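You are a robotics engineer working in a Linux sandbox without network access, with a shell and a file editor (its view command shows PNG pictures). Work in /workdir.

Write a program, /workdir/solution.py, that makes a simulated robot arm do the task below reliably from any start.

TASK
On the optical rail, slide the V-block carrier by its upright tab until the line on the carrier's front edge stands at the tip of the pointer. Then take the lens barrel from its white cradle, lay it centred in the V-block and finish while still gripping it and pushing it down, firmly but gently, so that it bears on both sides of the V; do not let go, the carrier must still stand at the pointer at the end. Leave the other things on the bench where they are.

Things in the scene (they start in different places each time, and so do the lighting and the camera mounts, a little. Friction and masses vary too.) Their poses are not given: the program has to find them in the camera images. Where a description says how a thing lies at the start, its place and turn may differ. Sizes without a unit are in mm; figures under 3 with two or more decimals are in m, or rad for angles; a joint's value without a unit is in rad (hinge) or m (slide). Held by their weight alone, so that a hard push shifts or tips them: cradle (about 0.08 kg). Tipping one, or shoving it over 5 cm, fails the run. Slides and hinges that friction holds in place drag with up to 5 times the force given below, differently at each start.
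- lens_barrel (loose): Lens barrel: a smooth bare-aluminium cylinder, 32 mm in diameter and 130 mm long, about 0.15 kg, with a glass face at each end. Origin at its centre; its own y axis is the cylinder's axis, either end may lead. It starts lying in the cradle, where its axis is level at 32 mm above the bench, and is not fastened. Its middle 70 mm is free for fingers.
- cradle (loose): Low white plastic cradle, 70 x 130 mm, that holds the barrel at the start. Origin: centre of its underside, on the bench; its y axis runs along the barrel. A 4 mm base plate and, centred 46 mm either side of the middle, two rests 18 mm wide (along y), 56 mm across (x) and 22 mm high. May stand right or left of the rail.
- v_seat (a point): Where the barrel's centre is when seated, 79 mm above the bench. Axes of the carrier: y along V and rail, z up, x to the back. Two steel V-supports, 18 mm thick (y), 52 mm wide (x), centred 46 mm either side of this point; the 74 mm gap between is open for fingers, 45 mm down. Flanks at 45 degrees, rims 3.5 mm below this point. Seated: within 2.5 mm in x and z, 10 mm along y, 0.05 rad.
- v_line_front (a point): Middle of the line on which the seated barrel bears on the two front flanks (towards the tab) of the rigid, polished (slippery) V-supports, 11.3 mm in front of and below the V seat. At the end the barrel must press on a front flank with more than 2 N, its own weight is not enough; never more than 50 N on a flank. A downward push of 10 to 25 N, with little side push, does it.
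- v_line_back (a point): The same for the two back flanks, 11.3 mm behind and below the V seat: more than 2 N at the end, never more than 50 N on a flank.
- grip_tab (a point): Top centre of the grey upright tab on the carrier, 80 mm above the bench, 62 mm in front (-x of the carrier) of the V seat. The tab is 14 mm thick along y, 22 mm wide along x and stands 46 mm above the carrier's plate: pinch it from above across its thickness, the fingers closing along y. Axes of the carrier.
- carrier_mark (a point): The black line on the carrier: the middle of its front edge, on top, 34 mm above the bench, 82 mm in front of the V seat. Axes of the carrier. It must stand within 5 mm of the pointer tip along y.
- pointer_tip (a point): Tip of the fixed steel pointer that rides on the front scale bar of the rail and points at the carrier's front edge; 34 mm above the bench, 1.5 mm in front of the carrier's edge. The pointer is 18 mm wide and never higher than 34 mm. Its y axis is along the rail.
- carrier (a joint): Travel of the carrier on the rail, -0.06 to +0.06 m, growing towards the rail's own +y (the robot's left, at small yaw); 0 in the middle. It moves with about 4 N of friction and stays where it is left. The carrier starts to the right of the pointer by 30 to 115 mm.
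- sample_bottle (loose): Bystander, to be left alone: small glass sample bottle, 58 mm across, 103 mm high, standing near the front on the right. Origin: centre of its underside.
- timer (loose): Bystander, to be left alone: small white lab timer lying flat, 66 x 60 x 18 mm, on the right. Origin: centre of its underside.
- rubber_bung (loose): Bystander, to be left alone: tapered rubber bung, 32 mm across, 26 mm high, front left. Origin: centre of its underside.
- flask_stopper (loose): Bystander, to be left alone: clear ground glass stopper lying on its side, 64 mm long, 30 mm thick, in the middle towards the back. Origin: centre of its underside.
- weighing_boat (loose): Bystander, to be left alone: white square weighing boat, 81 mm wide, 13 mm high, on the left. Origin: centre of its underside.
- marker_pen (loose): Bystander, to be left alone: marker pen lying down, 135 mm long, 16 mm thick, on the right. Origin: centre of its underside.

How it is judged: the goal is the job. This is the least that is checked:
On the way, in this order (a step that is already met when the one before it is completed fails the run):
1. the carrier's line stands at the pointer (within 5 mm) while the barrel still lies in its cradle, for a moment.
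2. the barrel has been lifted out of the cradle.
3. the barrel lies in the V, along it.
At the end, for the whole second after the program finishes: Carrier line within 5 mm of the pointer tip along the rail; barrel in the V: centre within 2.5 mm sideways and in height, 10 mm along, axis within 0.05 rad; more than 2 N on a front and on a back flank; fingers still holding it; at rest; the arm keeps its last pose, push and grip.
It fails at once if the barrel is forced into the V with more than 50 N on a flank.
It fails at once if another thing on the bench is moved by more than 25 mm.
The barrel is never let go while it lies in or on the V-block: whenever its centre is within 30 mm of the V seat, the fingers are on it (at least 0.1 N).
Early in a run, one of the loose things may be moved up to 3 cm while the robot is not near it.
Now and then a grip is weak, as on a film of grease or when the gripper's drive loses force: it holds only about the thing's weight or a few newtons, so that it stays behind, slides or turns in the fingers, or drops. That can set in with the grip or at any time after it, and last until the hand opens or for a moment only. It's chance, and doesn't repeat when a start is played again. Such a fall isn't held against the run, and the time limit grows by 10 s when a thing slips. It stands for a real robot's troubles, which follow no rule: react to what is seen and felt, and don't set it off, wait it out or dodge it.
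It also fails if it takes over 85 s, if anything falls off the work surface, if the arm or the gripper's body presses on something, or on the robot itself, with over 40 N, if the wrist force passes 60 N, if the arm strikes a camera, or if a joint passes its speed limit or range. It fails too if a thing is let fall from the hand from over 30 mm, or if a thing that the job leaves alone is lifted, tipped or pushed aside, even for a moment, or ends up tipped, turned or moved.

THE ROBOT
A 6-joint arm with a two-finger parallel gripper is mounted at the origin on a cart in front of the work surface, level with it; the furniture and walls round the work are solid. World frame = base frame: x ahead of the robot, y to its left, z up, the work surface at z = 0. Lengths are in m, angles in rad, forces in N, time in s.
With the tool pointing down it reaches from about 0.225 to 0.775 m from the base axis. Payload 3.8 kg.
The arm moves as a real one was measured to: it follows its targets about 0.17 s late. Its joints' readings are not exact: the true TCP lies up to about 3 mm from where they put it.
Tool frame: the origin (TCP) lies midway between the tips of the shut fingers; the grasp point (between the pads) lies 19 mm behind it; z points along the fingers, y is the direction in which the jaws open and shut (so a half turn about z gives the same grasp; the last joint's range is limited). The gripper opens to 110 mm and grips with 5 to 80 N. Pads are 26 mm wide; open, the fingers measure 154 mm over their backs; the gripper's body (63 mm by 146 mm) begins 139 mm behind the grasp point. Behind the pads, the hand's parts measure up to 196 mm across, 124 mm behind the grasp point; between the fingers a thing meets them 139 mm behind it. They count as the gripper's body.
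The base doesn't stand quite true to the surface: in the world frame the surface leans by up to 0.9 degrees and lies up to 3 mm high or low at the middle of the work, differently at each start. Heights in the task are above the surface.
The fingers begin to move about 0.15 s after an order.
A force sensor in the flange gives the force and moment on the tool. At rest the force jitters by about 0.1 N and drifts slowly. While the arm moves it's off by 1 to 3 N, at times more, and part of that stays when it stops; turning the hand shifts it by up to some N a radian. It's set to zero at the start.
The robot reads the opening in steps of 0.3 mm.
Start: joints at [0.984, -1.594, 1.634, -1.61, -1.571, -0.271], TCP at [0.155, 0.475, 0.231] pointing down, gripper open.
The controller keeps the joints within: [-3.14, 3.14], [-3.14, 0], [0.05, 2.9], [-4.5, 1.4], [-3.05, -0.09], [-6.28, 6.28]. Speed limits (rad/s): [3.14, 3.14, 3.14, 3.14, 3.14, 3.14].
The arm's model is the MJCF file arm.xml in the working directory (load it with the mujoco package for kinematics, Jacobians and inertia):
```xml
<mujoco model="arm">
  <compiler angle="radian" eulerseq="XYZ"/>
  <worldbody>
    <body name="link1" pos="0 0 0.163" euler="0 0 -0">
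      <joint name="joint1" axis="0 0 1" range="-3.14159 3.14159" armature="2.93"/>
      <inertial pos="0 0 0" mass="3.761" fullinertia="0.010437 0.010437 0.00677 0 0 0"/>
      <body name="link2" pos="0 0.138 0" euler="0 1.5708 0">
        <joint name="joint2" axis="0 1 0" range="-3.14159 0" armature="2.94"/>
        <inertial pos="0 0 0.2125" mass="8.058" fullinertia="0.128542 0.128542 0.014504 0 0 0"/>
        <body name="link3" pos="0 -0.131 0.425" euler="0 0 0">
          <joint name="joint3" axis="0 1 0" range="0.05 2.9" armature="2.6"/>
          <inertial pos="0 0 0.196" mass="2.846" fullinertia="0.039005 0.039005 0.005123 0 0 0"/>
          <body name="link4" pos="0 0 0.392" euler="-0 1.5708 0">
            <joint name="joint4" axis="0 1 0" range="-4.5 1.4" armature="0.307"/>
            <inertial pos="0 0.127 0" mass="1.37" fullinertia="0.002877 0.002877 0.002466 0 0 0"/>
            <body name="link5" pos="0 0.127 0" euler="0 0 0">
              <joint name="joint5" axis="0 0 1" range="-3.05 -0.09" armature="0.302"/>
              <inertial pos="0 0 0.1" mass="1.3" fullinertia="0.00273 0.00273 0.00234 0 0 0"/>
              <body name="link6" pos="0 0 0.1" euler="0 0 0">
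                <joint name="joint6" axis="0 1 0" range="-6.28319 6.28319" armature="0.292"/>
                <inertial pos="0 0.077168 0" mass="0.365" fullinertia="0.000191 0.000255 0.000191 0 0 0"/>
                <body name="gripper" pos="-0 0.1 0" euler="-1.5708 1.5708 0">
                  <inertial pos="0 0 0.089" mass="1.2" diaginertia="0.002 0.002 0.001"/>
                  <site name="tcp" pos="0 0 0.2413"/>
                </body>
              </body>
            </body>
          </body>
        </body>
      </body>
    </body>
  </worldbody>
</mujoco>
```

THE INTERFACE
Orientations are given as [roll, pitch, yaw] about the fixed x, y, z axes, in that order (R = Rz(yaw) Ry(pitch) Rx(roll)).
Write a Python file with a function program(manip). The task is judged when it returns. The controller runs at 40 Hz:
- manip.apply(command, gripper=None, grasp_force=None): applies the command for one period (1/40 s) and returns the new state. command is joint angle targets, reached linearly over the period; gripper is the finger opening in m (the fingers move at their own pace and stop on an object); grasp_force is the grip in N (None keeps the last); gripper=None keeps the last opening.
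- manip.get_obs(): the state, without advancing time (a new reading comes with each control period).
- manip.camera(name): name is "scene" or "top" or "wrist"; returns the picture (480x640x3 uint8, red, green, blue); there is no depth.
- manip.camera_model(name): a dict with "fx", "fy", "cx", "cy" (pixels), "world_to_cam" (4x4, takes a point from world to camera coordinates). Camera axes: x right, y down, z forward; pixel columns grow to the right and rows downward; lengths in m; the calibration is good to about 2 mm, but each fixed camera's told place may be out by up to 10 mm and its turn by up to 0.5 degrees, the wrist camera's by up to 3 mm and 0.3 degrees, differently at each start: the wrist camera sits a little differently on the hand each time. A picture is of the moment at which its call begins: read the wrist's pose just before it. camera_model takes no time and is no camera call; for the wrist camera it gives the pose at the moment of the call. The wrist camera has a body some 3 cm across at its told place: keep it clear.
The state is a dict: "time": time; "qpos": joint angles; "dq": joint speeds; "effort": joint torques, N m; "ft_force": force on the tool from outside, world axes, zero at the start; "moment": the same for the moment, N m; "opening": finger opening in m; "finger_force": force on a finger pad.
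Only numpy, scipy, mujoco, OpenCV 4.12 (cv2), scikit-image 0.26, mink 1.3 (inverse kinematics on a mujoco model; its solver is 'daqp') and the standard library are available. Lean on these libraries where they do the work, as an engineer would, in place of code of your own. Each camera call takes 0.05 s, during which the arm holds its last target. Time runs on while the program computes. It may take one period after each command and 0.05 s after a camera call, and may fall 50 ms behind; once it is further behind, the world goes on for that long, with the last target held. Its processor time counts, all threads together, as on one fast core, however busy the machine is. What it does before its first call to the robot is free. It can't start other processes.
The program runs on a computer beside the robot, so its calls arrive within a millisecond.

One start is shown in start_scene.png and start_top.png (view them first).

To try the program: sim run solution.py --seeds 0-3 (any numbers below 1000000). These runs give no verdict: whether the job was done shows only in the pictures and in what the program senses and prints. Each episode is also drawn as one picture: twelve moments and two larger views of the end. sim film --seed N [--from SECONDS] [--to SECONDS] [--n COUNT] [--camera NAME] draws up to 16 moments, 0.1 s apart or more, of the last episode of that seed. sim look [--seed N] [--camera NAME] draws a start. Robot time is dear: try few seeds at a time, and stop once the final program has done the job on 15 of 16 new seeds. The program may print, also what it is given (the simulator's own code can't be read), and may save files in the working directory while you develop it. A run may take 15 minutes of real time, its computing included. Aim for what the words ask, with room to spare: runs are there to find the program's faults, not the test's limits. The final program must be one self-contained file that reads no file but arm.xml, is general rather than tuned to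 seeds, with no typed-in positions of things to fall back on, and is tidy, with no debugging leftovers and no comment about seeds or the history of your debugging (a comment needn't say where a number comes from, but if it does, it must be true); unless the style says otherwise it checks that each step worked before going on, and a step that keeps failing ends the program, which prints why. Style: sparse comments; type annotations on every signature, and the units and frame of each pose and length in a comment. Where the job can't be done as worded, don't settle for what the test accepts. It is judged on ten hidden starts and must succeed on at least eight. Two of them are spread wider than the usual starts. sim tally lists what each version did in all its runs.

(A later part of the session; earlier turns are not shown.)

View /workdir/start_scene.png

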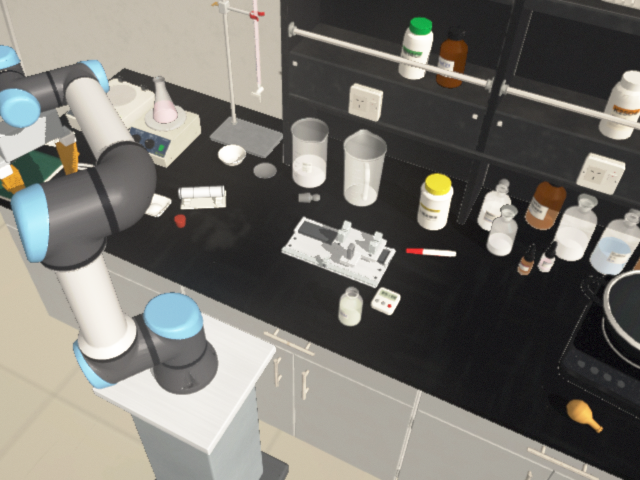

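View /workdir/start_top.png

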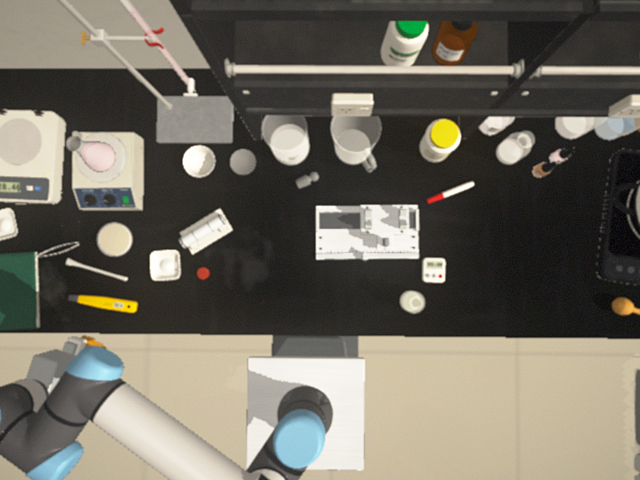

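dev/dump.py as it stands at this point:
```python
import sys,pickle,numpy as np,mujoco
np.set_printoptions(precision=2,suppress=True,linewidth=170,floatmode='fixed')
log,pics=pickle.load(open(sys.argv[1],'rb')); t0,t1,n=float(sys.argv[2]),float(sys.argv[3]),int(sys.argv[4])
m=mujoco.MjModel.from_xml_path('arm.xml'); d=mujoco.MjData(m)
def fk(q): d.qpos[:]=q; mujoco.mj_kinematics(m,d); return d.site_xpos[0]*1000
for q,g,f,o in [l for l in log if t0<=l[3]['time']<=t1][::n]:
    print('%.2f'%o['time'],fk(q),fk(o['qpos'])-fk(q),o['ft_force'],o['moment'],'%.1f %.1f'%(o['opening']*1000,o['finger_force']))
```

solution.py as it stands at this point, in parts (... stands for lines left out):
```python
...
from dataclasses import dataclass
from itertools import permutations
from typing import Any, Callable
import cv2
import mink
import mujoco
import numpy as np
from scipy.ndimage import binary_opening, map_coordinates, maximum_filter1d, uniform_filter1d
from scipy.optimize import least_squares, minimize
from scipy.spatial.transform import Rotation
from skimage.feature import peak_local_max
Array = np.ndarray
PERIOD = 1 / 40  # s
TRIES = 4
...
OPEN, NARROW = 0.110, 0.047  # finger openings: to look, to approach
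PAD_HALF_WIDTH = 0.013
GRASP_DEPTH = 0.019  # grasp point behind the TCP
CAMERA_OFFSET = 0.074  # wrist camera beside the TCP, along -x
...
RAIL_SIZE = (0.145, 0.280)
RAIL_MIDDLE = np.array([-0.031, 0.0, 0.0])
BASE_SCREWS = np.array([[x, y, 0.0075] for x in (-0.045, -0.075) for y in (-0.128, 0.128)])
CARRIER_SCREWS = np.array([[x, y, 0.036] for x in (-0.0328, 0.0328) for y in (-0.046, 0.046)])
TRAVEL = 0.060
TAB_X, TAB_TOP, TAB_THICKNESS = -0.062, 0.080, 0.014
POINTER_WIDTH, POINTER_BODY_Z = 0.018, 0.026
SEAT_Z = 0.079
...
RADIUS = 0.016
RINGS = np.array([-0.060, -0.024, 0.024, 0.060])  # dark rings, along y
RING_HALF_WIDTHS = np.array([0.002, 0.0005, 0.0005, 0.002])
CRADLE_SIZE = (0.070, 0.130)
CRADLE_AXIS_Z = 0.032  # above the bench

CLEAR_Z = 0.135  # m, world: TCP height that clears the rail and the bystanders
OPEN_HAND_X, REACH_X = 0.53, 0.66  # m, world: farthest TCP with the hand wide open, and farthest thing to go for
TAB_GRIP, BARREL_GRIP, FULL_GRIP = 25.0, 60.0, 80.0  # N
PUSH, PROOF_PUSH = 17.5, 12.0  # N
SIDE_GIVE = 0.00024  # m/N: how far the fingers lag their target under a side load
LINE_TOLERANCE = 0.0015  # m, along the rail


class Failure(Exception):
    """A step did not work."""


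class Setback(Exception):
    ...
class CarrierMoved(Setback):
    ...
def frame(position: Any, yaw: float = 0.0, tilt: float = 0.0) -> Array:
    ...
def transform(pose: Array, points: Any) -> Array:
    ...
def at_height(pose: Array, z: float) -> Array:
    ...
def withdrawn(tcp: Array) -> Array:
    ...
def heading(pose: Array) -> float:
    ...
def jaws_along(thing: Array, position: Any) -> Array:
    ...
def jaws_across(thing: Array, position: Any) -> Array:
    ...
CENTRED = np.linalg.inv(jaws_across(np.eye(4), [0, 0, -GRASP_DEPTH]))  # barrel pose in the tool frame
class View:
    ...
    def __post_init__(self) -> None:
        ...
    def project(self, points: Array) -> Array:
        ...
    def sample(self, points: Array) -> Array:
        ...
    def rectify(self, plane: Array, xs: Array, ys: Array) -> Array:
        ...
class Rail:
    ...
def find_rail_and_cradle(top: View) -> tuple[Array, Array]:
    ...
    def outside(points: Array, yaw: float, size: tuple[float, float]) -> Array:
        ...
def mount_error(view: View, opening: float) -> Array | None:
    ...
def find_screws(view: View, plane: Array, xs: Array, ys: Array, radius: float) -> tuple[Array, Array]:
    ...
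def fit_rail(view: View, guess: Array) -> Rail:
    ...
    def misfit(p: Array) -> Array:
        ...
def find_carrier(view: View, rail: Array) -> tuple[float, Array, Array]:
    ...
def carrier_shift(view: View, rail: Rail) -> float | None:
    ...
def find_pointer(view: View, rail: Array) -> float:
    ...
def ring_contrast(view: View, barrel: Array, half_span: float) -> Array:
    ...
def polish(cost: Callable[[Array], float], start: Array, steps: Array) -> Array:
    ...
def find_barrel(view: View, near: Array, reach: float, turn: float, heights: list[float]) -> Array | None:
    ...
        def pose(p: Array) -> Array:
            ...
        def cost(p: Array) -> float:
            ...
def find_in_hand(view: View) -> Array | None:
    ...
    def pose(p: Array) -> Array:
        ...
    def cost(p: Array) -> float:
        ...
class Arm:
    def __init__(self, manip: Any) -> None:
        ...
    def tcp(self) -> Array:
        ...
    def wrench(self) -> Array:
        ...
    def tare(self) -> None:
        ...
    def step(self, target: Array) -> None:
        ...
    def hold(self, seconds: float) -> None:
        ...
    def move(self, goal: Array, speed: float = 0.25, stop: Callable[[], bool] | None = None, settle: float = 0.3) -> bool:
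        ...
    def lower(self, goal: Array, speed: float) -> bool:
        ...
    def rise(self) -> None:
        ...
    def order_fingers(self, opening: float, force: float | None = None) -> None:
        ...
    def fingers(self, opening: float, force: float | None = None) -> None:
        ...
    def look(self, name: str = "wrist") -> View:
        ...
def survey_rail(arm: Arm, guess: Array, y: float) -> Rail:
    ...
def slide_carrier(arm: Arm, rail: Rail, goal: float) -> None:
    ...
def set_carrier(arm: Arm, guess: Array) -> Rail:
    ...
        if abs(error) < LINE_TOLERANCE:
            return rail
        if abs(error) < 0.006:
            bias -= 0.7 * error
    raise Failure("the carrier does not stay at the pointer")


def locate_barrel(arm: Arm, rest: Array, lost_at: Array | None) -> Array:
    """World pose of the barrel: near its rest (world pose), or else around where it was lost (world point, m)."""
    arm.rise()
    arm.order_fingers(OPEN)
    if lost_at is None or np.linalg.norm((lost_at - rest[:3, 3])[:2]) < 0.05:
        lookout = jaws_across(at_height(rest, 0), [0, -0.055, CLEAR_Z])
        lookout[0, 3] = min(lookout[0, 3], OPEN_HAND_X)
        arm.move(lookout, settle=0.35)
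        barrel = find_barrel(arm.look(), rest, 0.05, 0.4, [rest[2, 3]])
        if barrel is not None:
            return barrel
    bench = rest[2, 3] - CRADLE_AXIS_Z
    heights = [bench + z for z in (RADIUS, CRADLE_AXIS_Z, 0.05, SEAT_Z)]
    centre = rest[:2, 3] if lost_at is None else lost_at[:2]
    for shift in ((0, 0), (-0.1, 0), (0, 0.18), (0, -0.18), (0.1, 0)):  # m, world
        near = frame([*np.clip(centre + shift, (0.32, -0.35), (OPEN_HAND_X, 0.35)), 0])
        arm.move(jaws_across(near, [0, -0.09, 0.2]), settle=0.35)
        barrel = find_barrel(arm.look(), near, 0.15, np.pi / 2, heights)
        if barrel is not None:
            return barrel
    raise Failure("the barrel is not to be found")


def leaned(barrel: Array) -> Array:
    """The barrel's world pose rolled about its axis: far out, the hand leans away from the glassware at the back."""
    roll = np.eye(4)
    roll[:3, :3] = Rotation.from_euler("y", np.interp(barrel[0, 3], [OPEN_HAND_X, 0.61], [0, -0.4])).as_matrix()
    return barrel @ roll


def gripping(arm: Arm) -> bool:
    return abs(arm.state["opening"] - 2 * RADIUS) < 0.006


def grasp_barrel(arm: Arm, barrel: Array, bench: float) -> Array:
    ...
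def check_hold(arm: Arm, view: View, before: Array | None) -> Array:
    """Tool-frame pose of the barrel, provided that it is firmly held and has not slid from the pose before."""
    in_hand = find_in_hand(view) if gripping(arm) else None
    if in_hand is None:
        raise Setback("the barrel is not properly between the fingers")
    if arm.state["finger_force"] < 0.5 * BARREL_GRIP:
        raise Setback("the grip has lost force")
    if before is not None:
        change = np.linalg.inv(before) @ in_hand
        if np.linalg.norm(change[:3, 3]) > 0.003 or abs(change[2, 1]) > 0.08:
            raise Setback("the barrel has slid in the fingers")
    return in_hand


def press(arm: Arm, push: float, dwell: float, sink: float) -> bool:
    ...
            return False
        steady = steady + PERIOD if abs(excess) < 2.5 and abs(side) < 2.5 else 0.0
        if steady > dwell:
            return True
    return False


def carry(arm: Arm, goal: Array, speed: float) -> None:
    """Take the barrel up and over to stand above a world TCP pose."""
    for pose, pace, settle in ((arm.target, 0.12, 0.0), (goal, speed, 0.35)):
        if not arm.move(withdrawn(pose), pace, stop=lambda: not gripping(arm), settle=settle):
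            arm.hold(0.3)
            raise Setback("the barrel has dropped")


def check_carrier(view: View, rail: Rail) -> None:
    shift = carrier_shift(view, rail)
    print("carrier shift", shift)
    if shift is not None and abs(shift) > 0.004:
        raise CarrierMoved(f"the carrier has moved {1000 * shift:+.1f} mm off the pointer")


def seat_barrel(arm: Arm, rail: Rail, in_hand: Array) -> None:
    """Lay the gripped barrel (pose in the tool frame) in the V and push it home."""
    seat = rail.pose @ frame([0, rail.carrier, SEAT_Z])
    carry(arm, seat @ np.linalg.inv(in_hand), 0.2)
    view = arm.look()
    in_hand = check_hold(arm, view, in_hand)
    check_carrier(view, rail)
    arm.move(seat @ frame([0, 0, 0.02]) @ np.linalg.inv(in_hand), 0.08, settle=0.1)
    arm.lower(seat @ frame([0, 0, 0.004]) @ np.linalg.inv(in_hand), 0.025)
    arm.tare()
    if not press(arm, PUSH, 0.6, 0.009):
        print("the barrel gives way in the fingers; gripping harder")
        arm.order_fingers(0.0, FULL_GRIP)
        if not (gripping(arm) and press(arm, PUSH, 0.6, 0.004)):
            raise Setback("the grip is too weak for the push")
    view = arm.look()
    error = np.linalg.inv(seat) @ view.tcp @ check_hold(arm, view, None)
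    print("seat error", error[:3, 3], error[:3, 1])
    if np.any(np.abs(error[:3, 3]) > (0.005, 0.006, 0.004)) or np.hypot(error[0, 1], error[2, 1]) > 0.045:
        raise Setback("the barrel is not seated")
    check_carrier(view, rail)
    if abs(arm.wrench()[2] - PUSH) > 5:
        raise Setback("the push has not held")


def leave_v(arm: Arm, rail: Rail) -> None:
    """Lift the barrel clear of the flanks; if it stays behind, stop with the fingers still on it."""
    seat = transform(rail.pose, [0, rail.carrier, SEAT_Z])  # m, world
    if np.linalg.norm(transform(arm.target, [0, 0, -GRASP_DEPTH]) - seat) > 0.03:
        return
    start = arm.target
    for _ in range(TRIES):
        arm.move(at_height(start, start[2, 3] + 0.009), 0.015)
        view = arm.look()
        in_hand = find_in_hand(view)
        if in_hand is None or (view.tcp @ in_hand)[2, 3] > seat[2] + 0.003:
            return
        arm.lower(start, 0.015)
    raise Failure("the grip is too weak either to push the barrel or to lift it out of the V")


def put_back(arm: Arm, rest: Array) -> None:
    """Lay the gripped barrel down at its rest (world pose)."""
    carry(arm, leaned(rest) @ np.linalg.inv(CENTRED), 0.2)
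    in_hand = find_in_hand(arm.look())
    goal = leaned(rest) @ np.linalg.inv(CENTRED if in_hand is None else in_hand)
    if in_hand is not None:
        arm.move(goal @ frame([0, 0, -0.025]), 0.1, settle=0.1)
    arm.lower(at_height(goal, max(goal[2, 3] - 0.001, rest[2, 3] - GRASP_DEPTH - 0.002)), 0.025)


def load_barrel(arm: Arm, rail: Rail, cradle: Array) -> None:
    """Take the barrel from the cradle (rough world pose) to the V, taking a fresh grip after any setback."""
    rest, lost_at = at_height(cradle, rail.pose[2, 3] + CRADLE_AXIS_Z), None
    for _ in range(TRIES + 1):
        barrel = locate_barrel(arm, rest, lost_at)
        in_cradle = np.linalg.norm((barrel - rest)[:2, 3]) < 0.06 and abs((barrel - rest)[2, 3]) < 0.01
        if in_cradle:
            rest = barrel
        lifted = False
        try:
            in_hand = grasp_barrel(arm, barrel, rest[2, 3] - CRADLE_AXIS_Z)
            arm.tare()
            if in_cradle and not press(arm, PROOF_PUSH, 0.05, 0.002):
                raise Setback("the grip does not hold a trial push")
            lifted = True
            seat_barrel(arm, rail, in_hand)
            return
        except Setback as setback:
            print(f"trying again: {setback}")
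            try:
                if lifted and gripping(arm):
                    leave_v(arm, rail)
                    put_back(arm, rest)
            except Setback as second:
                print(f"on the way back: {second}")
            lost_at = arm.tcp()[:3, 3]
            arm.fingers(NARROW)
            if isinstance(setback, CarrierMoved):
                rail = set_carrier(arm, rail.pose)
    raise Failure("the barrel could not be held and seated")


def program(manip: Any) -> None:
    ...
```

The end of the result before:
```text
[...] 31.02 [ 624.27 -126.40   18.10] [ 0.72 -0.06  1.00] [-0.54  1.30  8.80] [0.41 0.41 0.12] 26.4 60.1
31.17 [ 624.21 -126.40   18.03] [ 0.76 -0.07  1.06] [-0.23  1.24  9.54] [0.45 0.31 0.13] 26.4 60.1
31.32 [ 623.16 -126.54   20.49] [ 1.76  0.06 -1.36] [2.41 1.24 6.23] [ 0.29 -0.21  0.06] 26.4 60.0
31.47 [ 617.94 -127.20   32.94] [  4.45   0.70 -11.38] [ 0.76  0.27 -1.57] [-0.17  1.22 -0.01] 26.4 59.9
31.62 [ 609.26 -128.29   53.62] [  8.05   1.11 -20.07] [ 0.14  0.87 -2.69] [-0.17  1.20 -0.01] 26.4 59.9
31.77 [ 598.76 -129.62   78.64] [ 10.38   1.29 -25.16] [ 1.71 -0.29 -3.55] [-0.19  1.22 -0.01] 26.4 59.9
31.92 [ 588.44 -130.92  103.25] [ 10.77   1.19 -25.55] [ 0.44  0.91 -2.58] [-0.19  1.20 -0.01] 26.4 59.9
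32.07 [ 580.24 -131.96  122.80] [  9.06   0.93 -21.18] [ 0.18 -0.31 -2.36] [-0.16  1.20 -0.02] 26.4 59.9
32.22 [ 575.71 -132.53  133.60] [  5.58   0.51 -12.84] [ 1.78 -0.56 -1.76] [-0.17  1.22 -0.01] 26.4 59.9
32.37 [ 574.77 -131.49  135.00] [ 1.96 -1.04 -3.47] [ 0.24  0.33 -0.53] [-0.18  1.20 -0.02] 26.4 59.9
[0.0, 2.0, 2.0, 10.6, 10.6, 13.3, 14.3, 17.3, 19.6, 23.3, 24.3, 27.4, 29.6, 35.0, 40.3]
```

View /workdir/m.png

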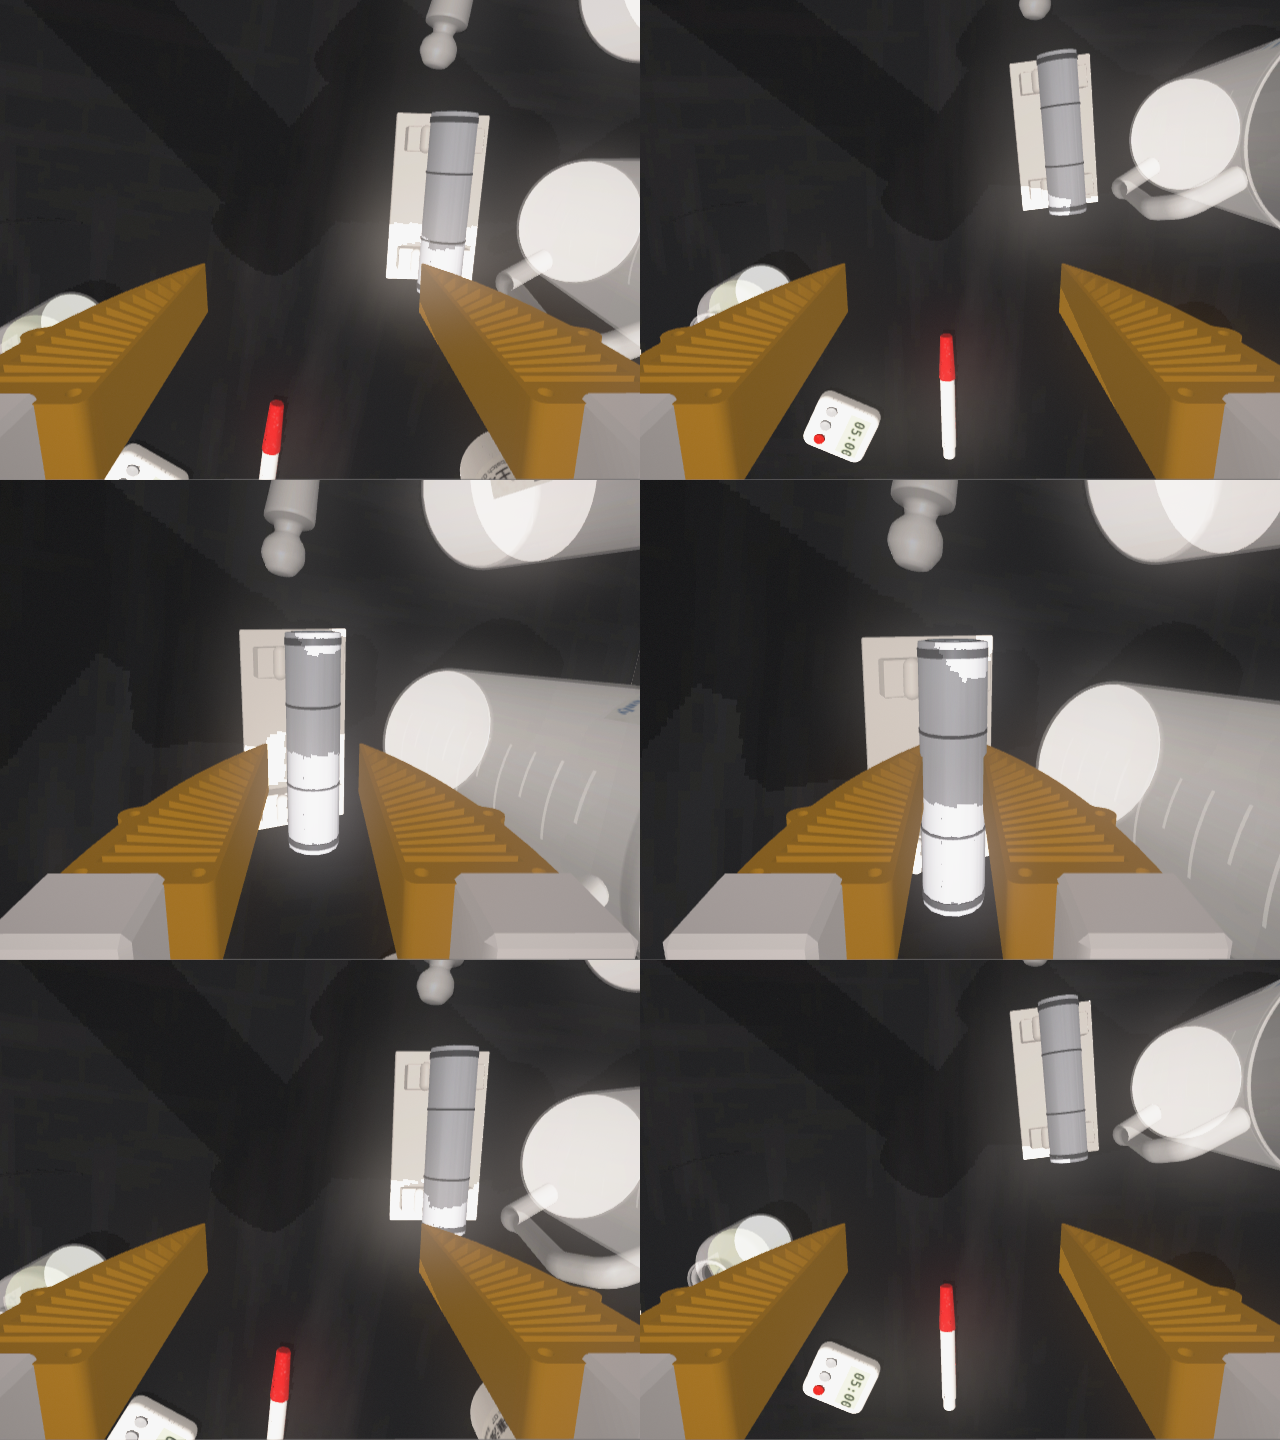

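```bash
cd /workdir; python3 - <<'E'
s=open('solution.py').read()
s=s.replace("[0, -0.055, CLEAR_Z])","[0, -0.07, 0.17])")
s=s.replace("LINE_TOLERANCE = 0.0015","LINE_TOLERANCE = 0.002")
s=s.replace('''    return abs(arm.state["opening"] - 2 * RADIUS) < 0.006
''','''    return -0.012 < arm.state["opening"] - 2 * RADIUS < 0.006


def firm(arm: Arm) -> bool:
    return gripping(arm) and arm.state["finger_force"] > 0.5 * BARREL_GRIP
''')
s=s.replace('''    if arm.state["finger_force"] < 0.5 * BARREL_GRIP:
''','''    if not firm(arm):
''')
old=s[s.index("def carry("):s.index("def check_carrier(")]
s=s.replace(old,'''def carry(arm: Arm, goal: Array, held: Callable[[Arm], bool]) -> None:
    """Take the barrel up and over to stand above a world TCP pose, for as long as it is held."""
    for pose, speed, settle in ((arm.target, 0.12, 0.0), (goal, 0.2, 0.35)):
        if not arm.move(withdrawn(pose), speed, stop=lambda: not held(arm), settle=settle):
            arm.hold(0.25)
            raise Setback("the grip has lost force" if gripping(arm) else "the barrel has dropped")


''')
s=s.replace("carry(arm, seat @ np.linalg.inv(in_hand), 0.2)","carry(arm, seat @ np.linalg.inv(in_hand), firm)")
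old=s[s.index("    arm.move(seat @ frame([0, 0, 0.02])"):s.index("def leave_v(")]
s=s.replace(old,'''    if not arm.move(seat @ frame([0, 0, 0.02]) @ np.linalg.inv(in_hand), 0.08, stop=lambda: not firm(arm), settle=0.1):
        raise Setback("the grip has lost force")
    arm.lower(seat @ frame([0, 0, 0.004]) @ np.linalg.inv(in_hand), 0.025)
    arm.tare()
    for sink in (0.009, 0.004, 0.004):  # m
        if press(arm, PUSH, 0.5, sink):
            view = arm.look()
            error = np.linalg.inv(seat) @ view.tcp @ check_hold(arm, view, None)
            print("seat error", error[:3, 3], error[:3, 1])
            if np.any(np.abs(error[:3, 3]) > (0.006, 0.006, 0.005)) or np.hypot(error[0, 1], error[2, 1]) > 0.05:
                raise Setback("the barrel is not seated")
            check_carrier(view, rail)
            if press(arm, PUSH, 0.1, 0.001):
                return
        if not gripping(arm):
            break
        print("the barrel gives way in the fingers; gripping harder")
        arm.order_fingers(0.0, FULL_GRIP)
    raise Setback("the grip is too weak for the push")


''')
old=s[s.index("def put_back("):s.index("def load_barrel(")]
s=s.replace(old,'''def put_back(arm: Arm, rest: Array) -> None:
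    """Lay the gripped barrel down at its rest (world pose)."""
    goal = leaned(rest) @ np.linalg.inv(CENTRED)
    if np.linalg.norm((withdrawn(goal) - withdrawn(arm.target))[:3, 3]) > 0.02:
        carry(arm, goal, gripping)
    in_hand = find_in_hand(arm.look())
    if in_hand is not None:
        goal = leaned(rest) @ np.linalg.inv(in_hand)
        if arm.target[2, 3] > goal[2, 3] + 0.04:
            arm.move(goal @ frame([0, 0, -0.025]), 0.1, settle=0.1)
    arm.lower(at_height(goal, max(goal[2, 3] - 0.001, rest[2, 3] - GRASP_DEPTH)), 0.025)


''')
open('solution.py','w').write(s)
E
cat solution.py dev/rec.py > dev/run.py; sim run dev/run.py --seeds 30-35 | grep -v drawn
```

```text
seed 30: ran (30.18 s, 0.28 s of it while the program computed)
  peaks (forces smoothed over 0.04 s; joint_speed as a share of its limit): {'wrist_N': 15.37, 'joint_speed': 0.41}
  printed:
    [11.8] the line stands -0.1 mm from the pointer
    [24.5] carrier shift 0.0005000000000000351
    [28.7] seat error [-0.0003  0.      0.0025] [-0.0004  1.     -0.0003]
    [28.7] carrier shift 0.0005000000000000351
    [28.9] done: pushing the barrel into the V with 17 N
    [28.9] dev/log_24756.pkl
seed 31: ran (30.02 s, 0.27 s of it while the program computed)
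  peaks (forces smoothed over 0.04 s; joint_speed as a share of its limit): {'wrist_N': 15.05, 'joint_speed': 0.57}
  printed:
    [11.0] the line stands +0.1 mm from the pointer
    [23.5] carrier shift 0.001500000000000036
    [28.5] seat error [-0.0015  0.0003  0.0017] [0.0001 1.     0.0028]
    [28.5] carrier shift 0.001500000000000036
    [28.7] done: pushing the barrel into the V with 17 N
    [28.7] dev/log_93019.pkl
seed 32: ran (37.81 s, 1.03 s of it while the program computed)
  peaks (forces smoothed over 0.04 s; joint_speed as a share of its limit): {'wrist_N': 14.5, 'joint_speed': 0.67}
  printed:
    [10.5] the line stands +0.3 mm from the pointer
    [25.4] carrier shift 0.001500000000000036
    [31.9] the barrel gives way in the fingers; gripping harder
    [34.0] the barrel gives way in the fingers; gripping harder
    [36.3] seat error [-0.0015  0.0001  0.0003] [ 0.0001  1.     -0.0021]
    [36.3] carrier shift 0.001500000000000036
    [36.5] done: pushing the barrel into the V with 16 N
    [36.5] dev/log_96866.pkl
seed 33: ran (30.03 s, 0.26 s of it while the program computed)
  peaks (forces smoothed over 0.04 s; joint_speed as a share of its limit): {'wrist_N': 15.09, 'joint_speed': 0.54}
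  printed:
    [10.7] the line stands +0.4 mm from the pointer
    [23.7] carrier shift 0.0017500000000000362
    [28.6] seat error [ 0.0001 -0.0001  0.0007] [0.0002 1.     0.0003]
    [28.6] carrier shift 0.001500000000000036
    [28.7] done: pushing the barrel into the V with 16 N
    [28.7] dev/log_72069.pkl
seed 34: ran (32.35 s, 0.28 s of it while the program computed)
  peaks (forces smoothed over 0.04 s; joint_speed as a share of its limit): {'wrist_N': 15.09, 'joint_speed': 0.37}
  printed:
    [13.1] the line stands -1.5 mm from the pointer
    [26.1] carrier shift -0.0004999999999999657
    [30.9] seat error [ 0.0008 -0.0003  0.0004] [-0.0001  1.     -0.0006]
    [30.9] carrier shift 3.469446951953614e-17
    [31.1] done: pushing the barrel into the V with 16 N
    [31.1] dev/log_57450.pkl
seed 35: ran (39.32 s, 0.27 s of it while the program computed)
  peaks (forces smoothed over 0.04 s; joint_speed as a share of its limit): {'wrist_N': 15.05, 'joint_speed': 0.55}
  printed:
    [11.0] the line stands +0.3 mm from the pointer
    [20.0] trying again: the grip does not hold a trial push
    [33.1] carrier shift 3.469446951953614e-17
    [37.8] seat error [ 0.0001 -0.0004  0.0003] [ 0.0001  1.     -0.0035]
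    [37.8] carrier shift 0.0005000000000000351
    [38.0] done: pushing the barrel into the V with 16 N
    [38.0] dev/log_99403.pkl
6 run
```

```bash
cd /workdir; python3 dev/dump.py dev/log_96866.pkl 27 37 8; echo; python3 dev/dump.py dev/log_99403.pkl 18 20.3 6; python3 -c "
import pickle,cv2,numpy as np
l,p=pickle.load(open('dev/log_96866.pkl','rb')); print([round(x[3]['time'],1) for x in p]); im=[x[1][...,::-1] for x in p[-6:]]
cv2.imwrite('m.png',np.vstack([np.hstack(im[i:i+2]) for i in (0,2,4)]))"
```

View /workdir/m.png

```text
27.01 [522.98 301.92  70.14] [-0.16 -0.05  2.37] [ 0.23 -0.15 -1.24] [-0.01 -0.01  0.00] 27.7 36.5
27.21 [522.98 301.92  70.14] [-0.16 -0.05  0.08] [ 0.07 -0.70 -1.30] [-0.02 -0.01  0.00] 27.7 36.5
27.41 [522.98 301.92  70.14] [-0.14 -0.05 -0.17] [ 0.05 -0.55 -1.59] [-0.03 -0.00 -0.00] 27.7 36.5
27.61 [522.98 301.92  69.70] [-0.13 -0.04  0.17] [ 0.12 -0.48 -1.41] [-0.01 -0.01  0.01] 27.7 36.5
27.81 [522.98 301.92  69.11] [-0.14 -0.04  0.26] [ 0.06 -0.58 -1.31] [-0.02  0.00  0.01] 27.7 36.5
28.01 [522.98 301.92  68.52] [-0.14 -0.04  0.28] [ 0.18 -0.51 -1.51] [-0.02 -0.00  0.01] 27.7 36.5
28.21 [523.00 301.92  67.93] [-0.14 -0.04  0.28] [ 0.15 -0.31 -1.25] [-0.01 -0.01  0.01] 27.7 36.5
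28.41 [522.98 301.92  67.34] [-0.15 -0.02  0.31] [-1.52 -0.43  0.96] [-0.06  0.46 -0.00] 27.7 36.5
28.61 [522.80 301.94  66.88] [-0.12  0.07  0.43] [-3.22 -0.29  3.71] [-0.08  1.13  0.01] 27.7 36.5
28.81 [522.57 301.96  66.46] [-0.10  0.12  0.43] [-3.23 -0.27  3.80] [0.02 1.18 0.03] 27.7 36.5
29.01 [522.35 301.98  66.05] [-0.07  0.14  0.44] [-2.92 -0.37  3.75] [0.04 1.10 0.02] 27.7 36.5
29.21 [522.13 302.00  65.63] [-0.07  0.14  0.43] [-3.18 -0.40  3.56] [0.05 1.08 0.02] 27.7 36.5
29.41 [521.91 302.02  65.22] [-0.06  0.14  0.45] [-2.94 -0.12  4.12] [0.03 1.02 0.03] 27.7 36.5
29.61 [521.72 302.04  64.82] [0.04 0.14 0.51] [-2.23  0.11  4.35] [0.04 0.82 0.06] 27.7 36.5
29.81 [521.60 302.05  64.42] [0.09 0.14 0.56] [-1.37  0.14  4.36] [0.04 0.57 0.05] 27.7 36.5
30.01 [521.53 302.05  64.03] [0.15 0.13 0.61] [-1.05 -0.16  4.33] [0.03 0.39 0.05] 27.7 36.5
30.21 [521.47 302.06  63.64] [0.19 0.12 0.64] [-0.37 -0.09  4.19] [0.02 0.28 0.06] 27.7 36.5
30.41 [521.45 302.06  63.25] [0.19 0.11 0.65] [ 0.01 -0.05  4.67] [0.00 0.23 0.05] 27.7 36.5
30.61 [521.44 302.06  62.86] [0.20 0.10 0.65] [ 0.07 -0.00  4.35] [0.00 0.21 0.06] 27.7 36.5
30.81 [521.45 302.06  62.46] [0.19 0.11 0.65] [0.29 0.06 4.31] [0.00 0.20 0.04] 27.7 36.5
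31.01 [521.45 302.06  62.07] [0.19 0.11 0.65] [0.21 0.08 4.32] [-0.00  0.21  0.05] 27.7 36.5
31.21 [521.43 302.06  61.67] [0.19 0.10 0.64] [-0.24 -0.05  4.41] [-0.00  0.22  0.04] 27.7 36.5
31.41 [521.42 302.06  61.27] [0.21 0.10 0.66] [-0.01  0.10  4.42] [-0.00  0.19  0.04] 27.7 36.5
31.61 [521.40 302.06  60.87] [0.22 0.10 0.66] [-0.16 -0.38  4.36] [0.00 0.16 0.05] 27.7 36.5
31.81 [521.40 302.06  60.47] [0.23 0.10 0.68] [-0.32 -0.08  4.12] [-0.01  0.14  0.05] 27.7 36.5
32.01 [521.40 302.06  60.12] [0.21 0.11 0.64] [ 0.30 -0.11  4.30] [-0.00  0.15  0.04] 27.7 36.5
32.21 [521.40 302.06  59.72] [0.23 0.10 0.68] [-0.03 -0.28  4.14] [-0.01  0.16  0.05] 27.7 36.5
32.41 [521.40 302.06  59.33] [0.22 0.09 0.67] [-0.10 -0.35  4.45] [-0.01  0.17  0.04] 27.7 36.5
32.61 [521.40 302.06  58.93] [0.22 0.11 0.68] [-0.44 -0.15  4.24] [-0.01  0.16  0.04] 27.7 36.5
32.81 [521.37 302.07  58.52] [0.24 0.10 0.68] [-0.36  0.03  4.38] [-0.00  0.15  0.03] 27.7 36.5
33.01 [521.35 302.07  58.13] [0.26 0.10 0.68] [-0.04  0.02  4.28] [-0.01  0.12  0.03] 27.7 36.5
33.21 [521.32 302.07  57.73] [0.28 0.10 0.69] [-0.09 -0.46  4.47] [-0.00  0.08  0.04] 27.7 36.5
33.41 [521.32 302.07  57.34] [0.28 0.10 0.70] [ 0.09 -0.31  4.77] [-0.02  0.04  0.04] 27.7 36.5
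33.61 [521.32 302.07  56.95] [0.28 0.09 0.69] [ 0.39 -0.10  4.44] [-0.02  0.04  0.04] 27.7 36.5
33.81 [521.34 302.07  56.56] [0.27 0.08 0.68] [ 0.50 -0.17  4.63] [-0.02  0.06  0.04] 27.7 36.5
34.01 [521.35 302.07  56.23] [0.26 0.08 0.64] [0.12 0.03 4.72] [-0.02  0.08  0.03] 27.7 36.5
34.21 [521.35 302.07  55.83] [0.25 0.09 0.67] [0.08 0.07 4.21] [-0.02  0.09  0.04] 27.7 36.5
34.41 [521.35 302.07  55.44] [0.24 0.09 0.67] [0.27 0.06 4.43] [-0.01  0.09  0.03] 27.7 36.5
34.61 [521.37 302.07  55.04] [0.23 0.10 0.68] [0.53 0.07 4.40] [-0.01  0.11  0.04] 27.7 36.5
34.81 [521.38 302.07  54.65] [0.23 0.10 0.67] [ 0.06 -0.06  4.25] [-0.02  0.13  0.03] 27.7 36.5
35.01 [521.34 302.07  54.29] [0.26 0.10 0.77] [-1.19 -0.72  7.72] [-0.22  0.67  0.04] 25.4 80.0
35.21 [521.19 302.08  54.07] [0.43 0.12 0.92] [-2.65 -1.22 10.71] [-0.36  0.96  0.03] 25.4 80.0
35.41 [521.02 302.10  53.91] [0.58 0.11 1.02] [-2.26 -1.17 12.10] [-0.43  0.87  0.04] 25.4 80.0
35.61 [520.88 302.11  53.80] [0.70 0.11 1.11] [-1.61 -1.32 13.15] [-0.48  0.70  0.06] 25.4 80.0
35.81 [520.78 302.12  53.70] [0.78 0.10 1.18] [-1.27 -1.54 13.32] [-0.51  0.57  0.08] 25.4 80.0
36.01 [520.71 302.13  53.62] [0.85 0.10 1.24] [-1.01 -1.46 13.74] [-0.53  0.50  0.07] 25.4 80.0
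36.21 [520.65 302.13  53.56] [0.89 0.09 1.27] [-1.04 -1.67 14.56] [-0.56  0.45  0.06] 25.4 80.0
36.46 [520.60 302.14  53.51] [0.94 0.10 1.33] [-0.56 -1.55 14.92] [-0.59  0.38  0.07] 25.4 80.0

18.02 [ 627.36 -265.25   14.12] [-0.45 -0.04  0.89] [-1.85  0.44  0.19] [-0.13  1.10 -0.02] 47.0 0.0
18.17 [ 627.36 -265.25   14.12] [-0.08  0.02  0.14] [-1.83  0.56  0.66] [-0.13  1.09 -0.02] 47.0 0.0
18.32 [ 627.36 -265.25   14.12] [-0.02  0.00  0.01] [-2.14  0.40  0.54] [-0.13  1.09 -0.01] 47.0 0.0
18.47 [ 627.36 -265.25   14.12] [-0.00 -0.00  0.00] [-0.67  1.01  2.15] [0.02 0.75 0.02] 29.9 9.6
18.62 [ 627.36 -265.25   14.12] [ 0.01 -0.01  0.02] [-1.66  0.34  0.77] [-0.11  1.09 -0.01] 28.7 60.0
18.82 [ 627.36 -265.25   14.12] [0.02 0.01 0.03] [-1.39  0.27  0.65] [-0.13  1.04 -0.01] 30.9 3.2
18.97 [ 627.36 -265.25   13.82] [ 0.04 -0.02  0.30] [-1.62  0.15  0.99] [-0.11  1.01 -0.00] 30.9 3.2
19.12 [ 627.37 -265.25   13.52] [ 0.03 -0.02  0.35] [-1.70  0.15  1.27] [-0.12  1.02 -0.01] 30.9 3.2
19.27 [ 627.37 -265.25   13.22] [0.04 0.00 0.36] [-1.57  0.25  1.16] [-0.13  1.01 -0.01] 30.9 3.2
19.42 [ 627.37 -265.25   12.91] [ 0.04 -0.02  0.37] [-1.31  0.31  0.82] [-0.13  1.02 -0.01] 30.9 3.2
19.57 [ 627.39 -265.25   12.61] [ 0.05 -0.01  0.40] [-1.00  0.33  0.77] [-0.11  0.92 -0.01] 30.9 3.2
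19.72 [ 627.41 -265.24   12.30] [ 0.10 -0.00  0.44] [-0.72  0.38  0.88] [-0.10  0.81 -0.01] 30.9 3.2
19.87 [ 627.46 -265.24   12.00] [0.11 0.00 0.47] [-0.92  0.37  1.18] [-0.08  0.71 -0.01] 30.9 3.2
20.02 [ 627.50 -265.23   11.70] [0.10 0.00 0.47] [-0.65  0.46  0.50] [-0.08  0.76 -0.02] 30.9 3.2
20.17 [ 627.51 -265.23   11.64] [ 0.14 -0.01  0.27] [-0.98  0.13  0.80] [-0.09  0.76 -0.01] 30.9 3.2
[0.0, 2.2, 2.3, 10.5, 10.6, 13.5, 14.5, 17.5, 19.8, 25.4, 36.3]
```

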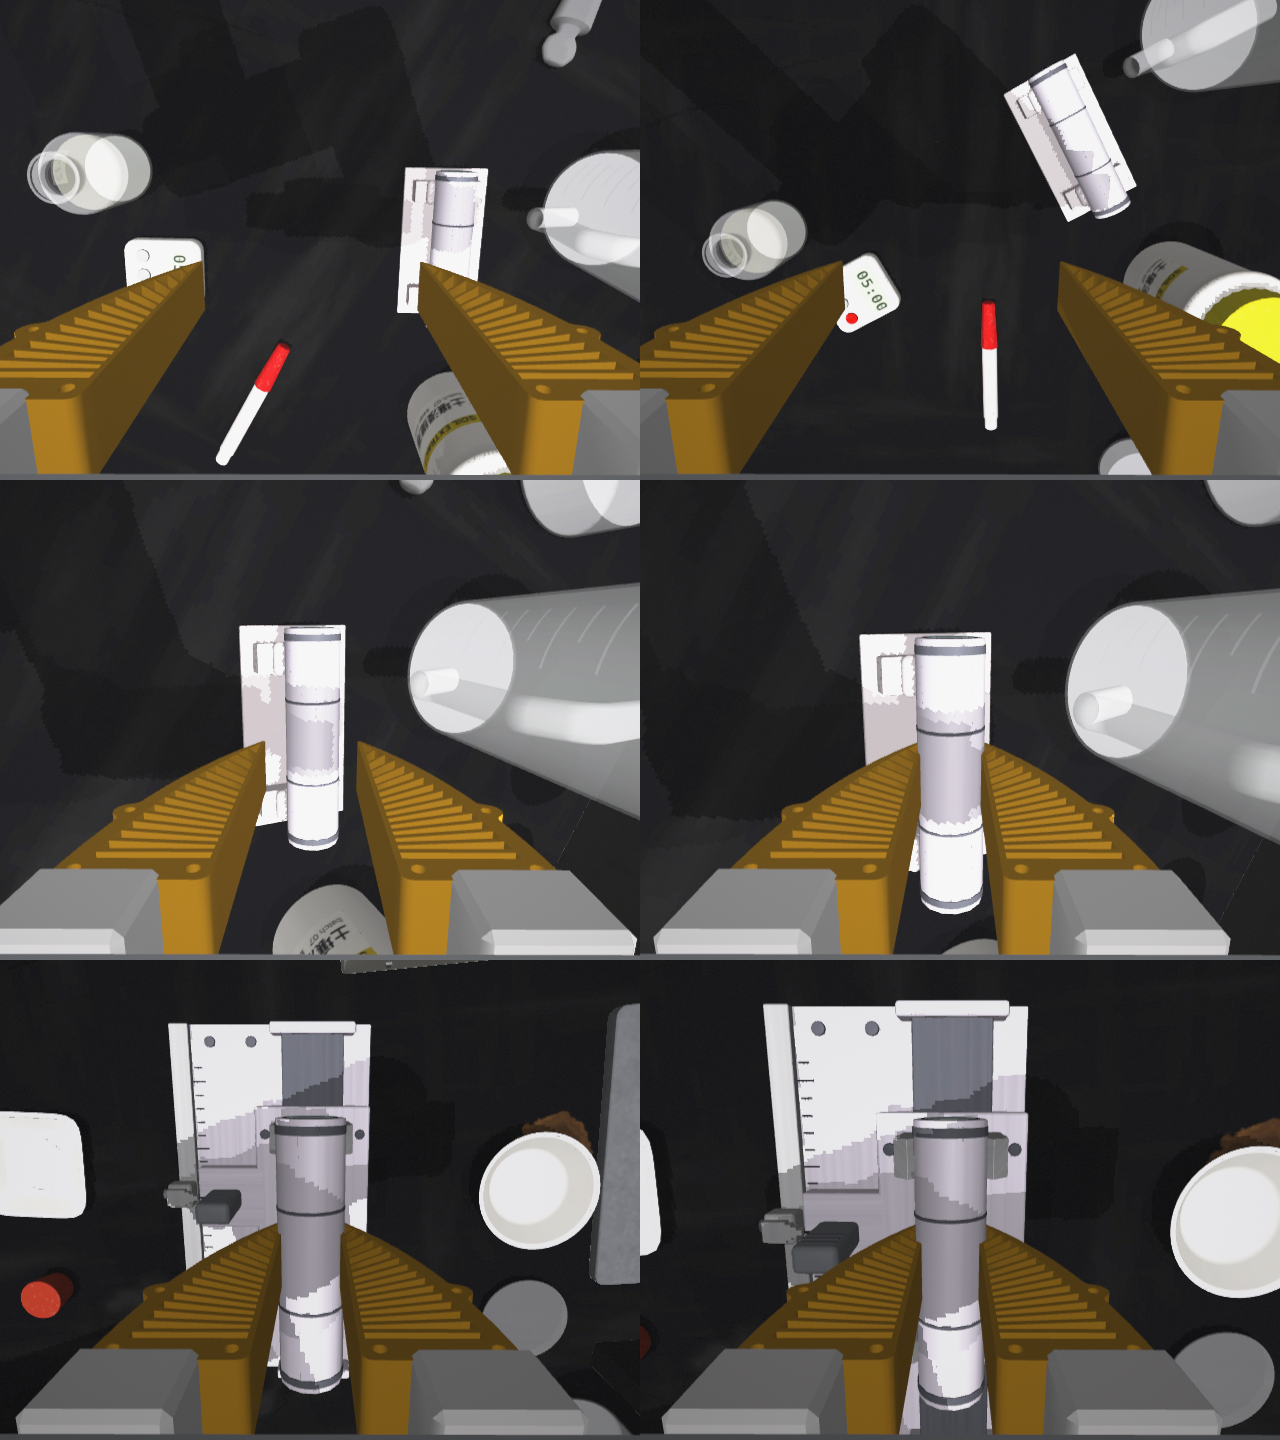

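```bash
cd /workdir; python3 dev/dump.py dev/log_96866.pkl 19 27 12 | awk '{print $1,$(NF-1),$NF}' | tr '\n' ';'; echo; python3 dev/t3.py | tail -n +3 | cut -c1-60
python3 - <<'E'
s=open('solution.py').read()
s=s.replace('''> 0.5 * BARREL_GRIP''','''> 0.85 * BARREL_GRIP''')
old=s[s.index("def locate_barrel("):s.index("def leaned(")]
s=s.replace(old,'''def look_down(arm: Arm, spot: Array) -> View:
    """Wrist picture from high above a world xy point (m), or from as near to it as the open hand may go."""
    x, y = np.clip(spot, (0.32, -0.4), (OPEN_HAND_X, 0.4))
    arm.move(jaws_across(frame([x, y, 0]), [0, -0.08, 0.19]), settle=0.35)
    return arm.look()


def locate_barrel(arm: Arm, rest: Array, lost_at: Array) -> Array:
    """World pose of the barrel: at its rest (world pose), or else around the world xy point (m) where it was lost."""
    arm.rise()
    arm.order_fingers(OPEN)
    if np.linalg.norm(lost_at - rest[:2, 3]) < 0.08:
        barrel = find_barrel(look_down(arm, rest[:2, 3]), rest, 0.05, 0.4, [rest[2, 3]])
        if barrel is not None:
            return barrel
    heights = [rest[2, 3] - CRADLE_AXIS_Z + z for z in (RADIUS, CRADLE_AXIS_Z, 0.05, SEAT_Z)]
    for shift in ((0, 0), (0, 0.1), (0, -0.1), (-0.12, 0), (0.1, 0), (0, 0.22), (0, -0.22)):  # m, world
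        spot = lost_at + shift
        barrel = find_barrel(look_down(arm, spot), frame([*spot, 0]), 0.14, np.pi / 2, heights)
        if barrel is not None:
            return barrel
    raise Failure("the barrel is not to be found")


''')
s=s.replace("rail.pose[2, 3] + CRADLE_AXIS_Z), None","rail.pose[2, 3] + CRADLE_AXIS_Z), cradle[:2, 3]").replace("lost_at = arm.tcp()[:3, 3]","lost_at = arm.tcp()[:2, 3]")
s=s.replace("seat @ frame([0, 0, 0.004])","seat @ frame([0, 0, 0.007])").replace("for sink in (0.009, 0.004, 0.004):  # m","for grip, sink in ((BARREL_GRIP, 0.012), (FULL_GRIP, 0.003)):  # N, m\n        arm.order_fingers(0.0, grip)")
s=s.replace('''        if not gripping(arm):
            break
        print("the barrel gives way in the fingers; gripping harder")
        arm.order_fingers(0.0, FULL_GRIP)
''','''        print(f"the barrel gives way in a grip of {grip:.0f} N")
''')
open('solution.py','w').write(s)
E
sim look --seed 33 --camera top
```

```text
19.01 47.0 0.0;19.31 47.0 0.0;19.61 44.1 0.0;19.96 28.7 59.9;20.26 28.7 60.0;20.56 28.7 60.0;20.86 28.7 60.0;21.16 28.7 60.0;21.46 28.7 59.9;21.76 28.7 59.9;22.06 27.7 36.5;22.36 27.7 36.5;22.66 27.7 36.5;22.96 27.7 36.5;23.26 27.7 36.5;23.56 27.7 36.5;23.86 27.7 36.5;24.16 27.7 36.5;24.46 27.7 36.5;24.76 27.7 36.5;25.06 27.7 36.5;25.36 27.7 36.5;25.71 27.7 36.5;26.01 27.7 36.5;26.31 27.7 36.5;26.61 27.7 36.5;26.91 27.7 36.5;
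dev/log_05717.pkl [0.19 0.34] [0.19 0.33] [0.44 0.34] [0.44 
dev/log_21178.pkl [ 0.45 -1.43] [ 0.43 -1.43] [ 0.18 -1.18] 
dev/log_21568.pkl [0.94 2.11] [0.94 2.12] [0.94 2.11] [0.69 
dev/log_24756.pkl [0.19 0.35] [0.18 0.34] [0.18 0.84] [0.19 
dev/log_27127.pkl [-1.33  0.34] [-1.33  0.33] [-1.34  0.09] 
dev/log_27194.pkl [0.94 1.1 ] [0.95 1.1 ] [0.7  1.35] [0.69 
dev/log_50576.pkl [0.93 2.11] [0.95 2.11] [0.94 1.86] [0.93 
dev/log_57450.pkl [-0.58  1.36] [-0.57  1.36] [-0.58  1.61] 
dev/log_61584.pkl [ 1.45 -0.42] [ 1.2  -0.42] [ 1.19 -0.17] 
dev/log_72069.pkl [ 0.18 -2.95] [ 0.18 -2.95] [ 0.19 -2.95] 
dev/log_93019.pkl [ 2.96 -1.43] [ 2.96 -1.44] [ 2.97 -1.45] 
dev/log_96866.pkl [-0.06  0.08] [-0.06  0.09] [-0.07  0.08] 
dev/log_99403.pkl [0.95 0.85] [0.95 0.85] [0.69 1.1 ] [0.68 
picture: /workdir/pics/look_79.png
```

View /workdir/pics/look_79.png

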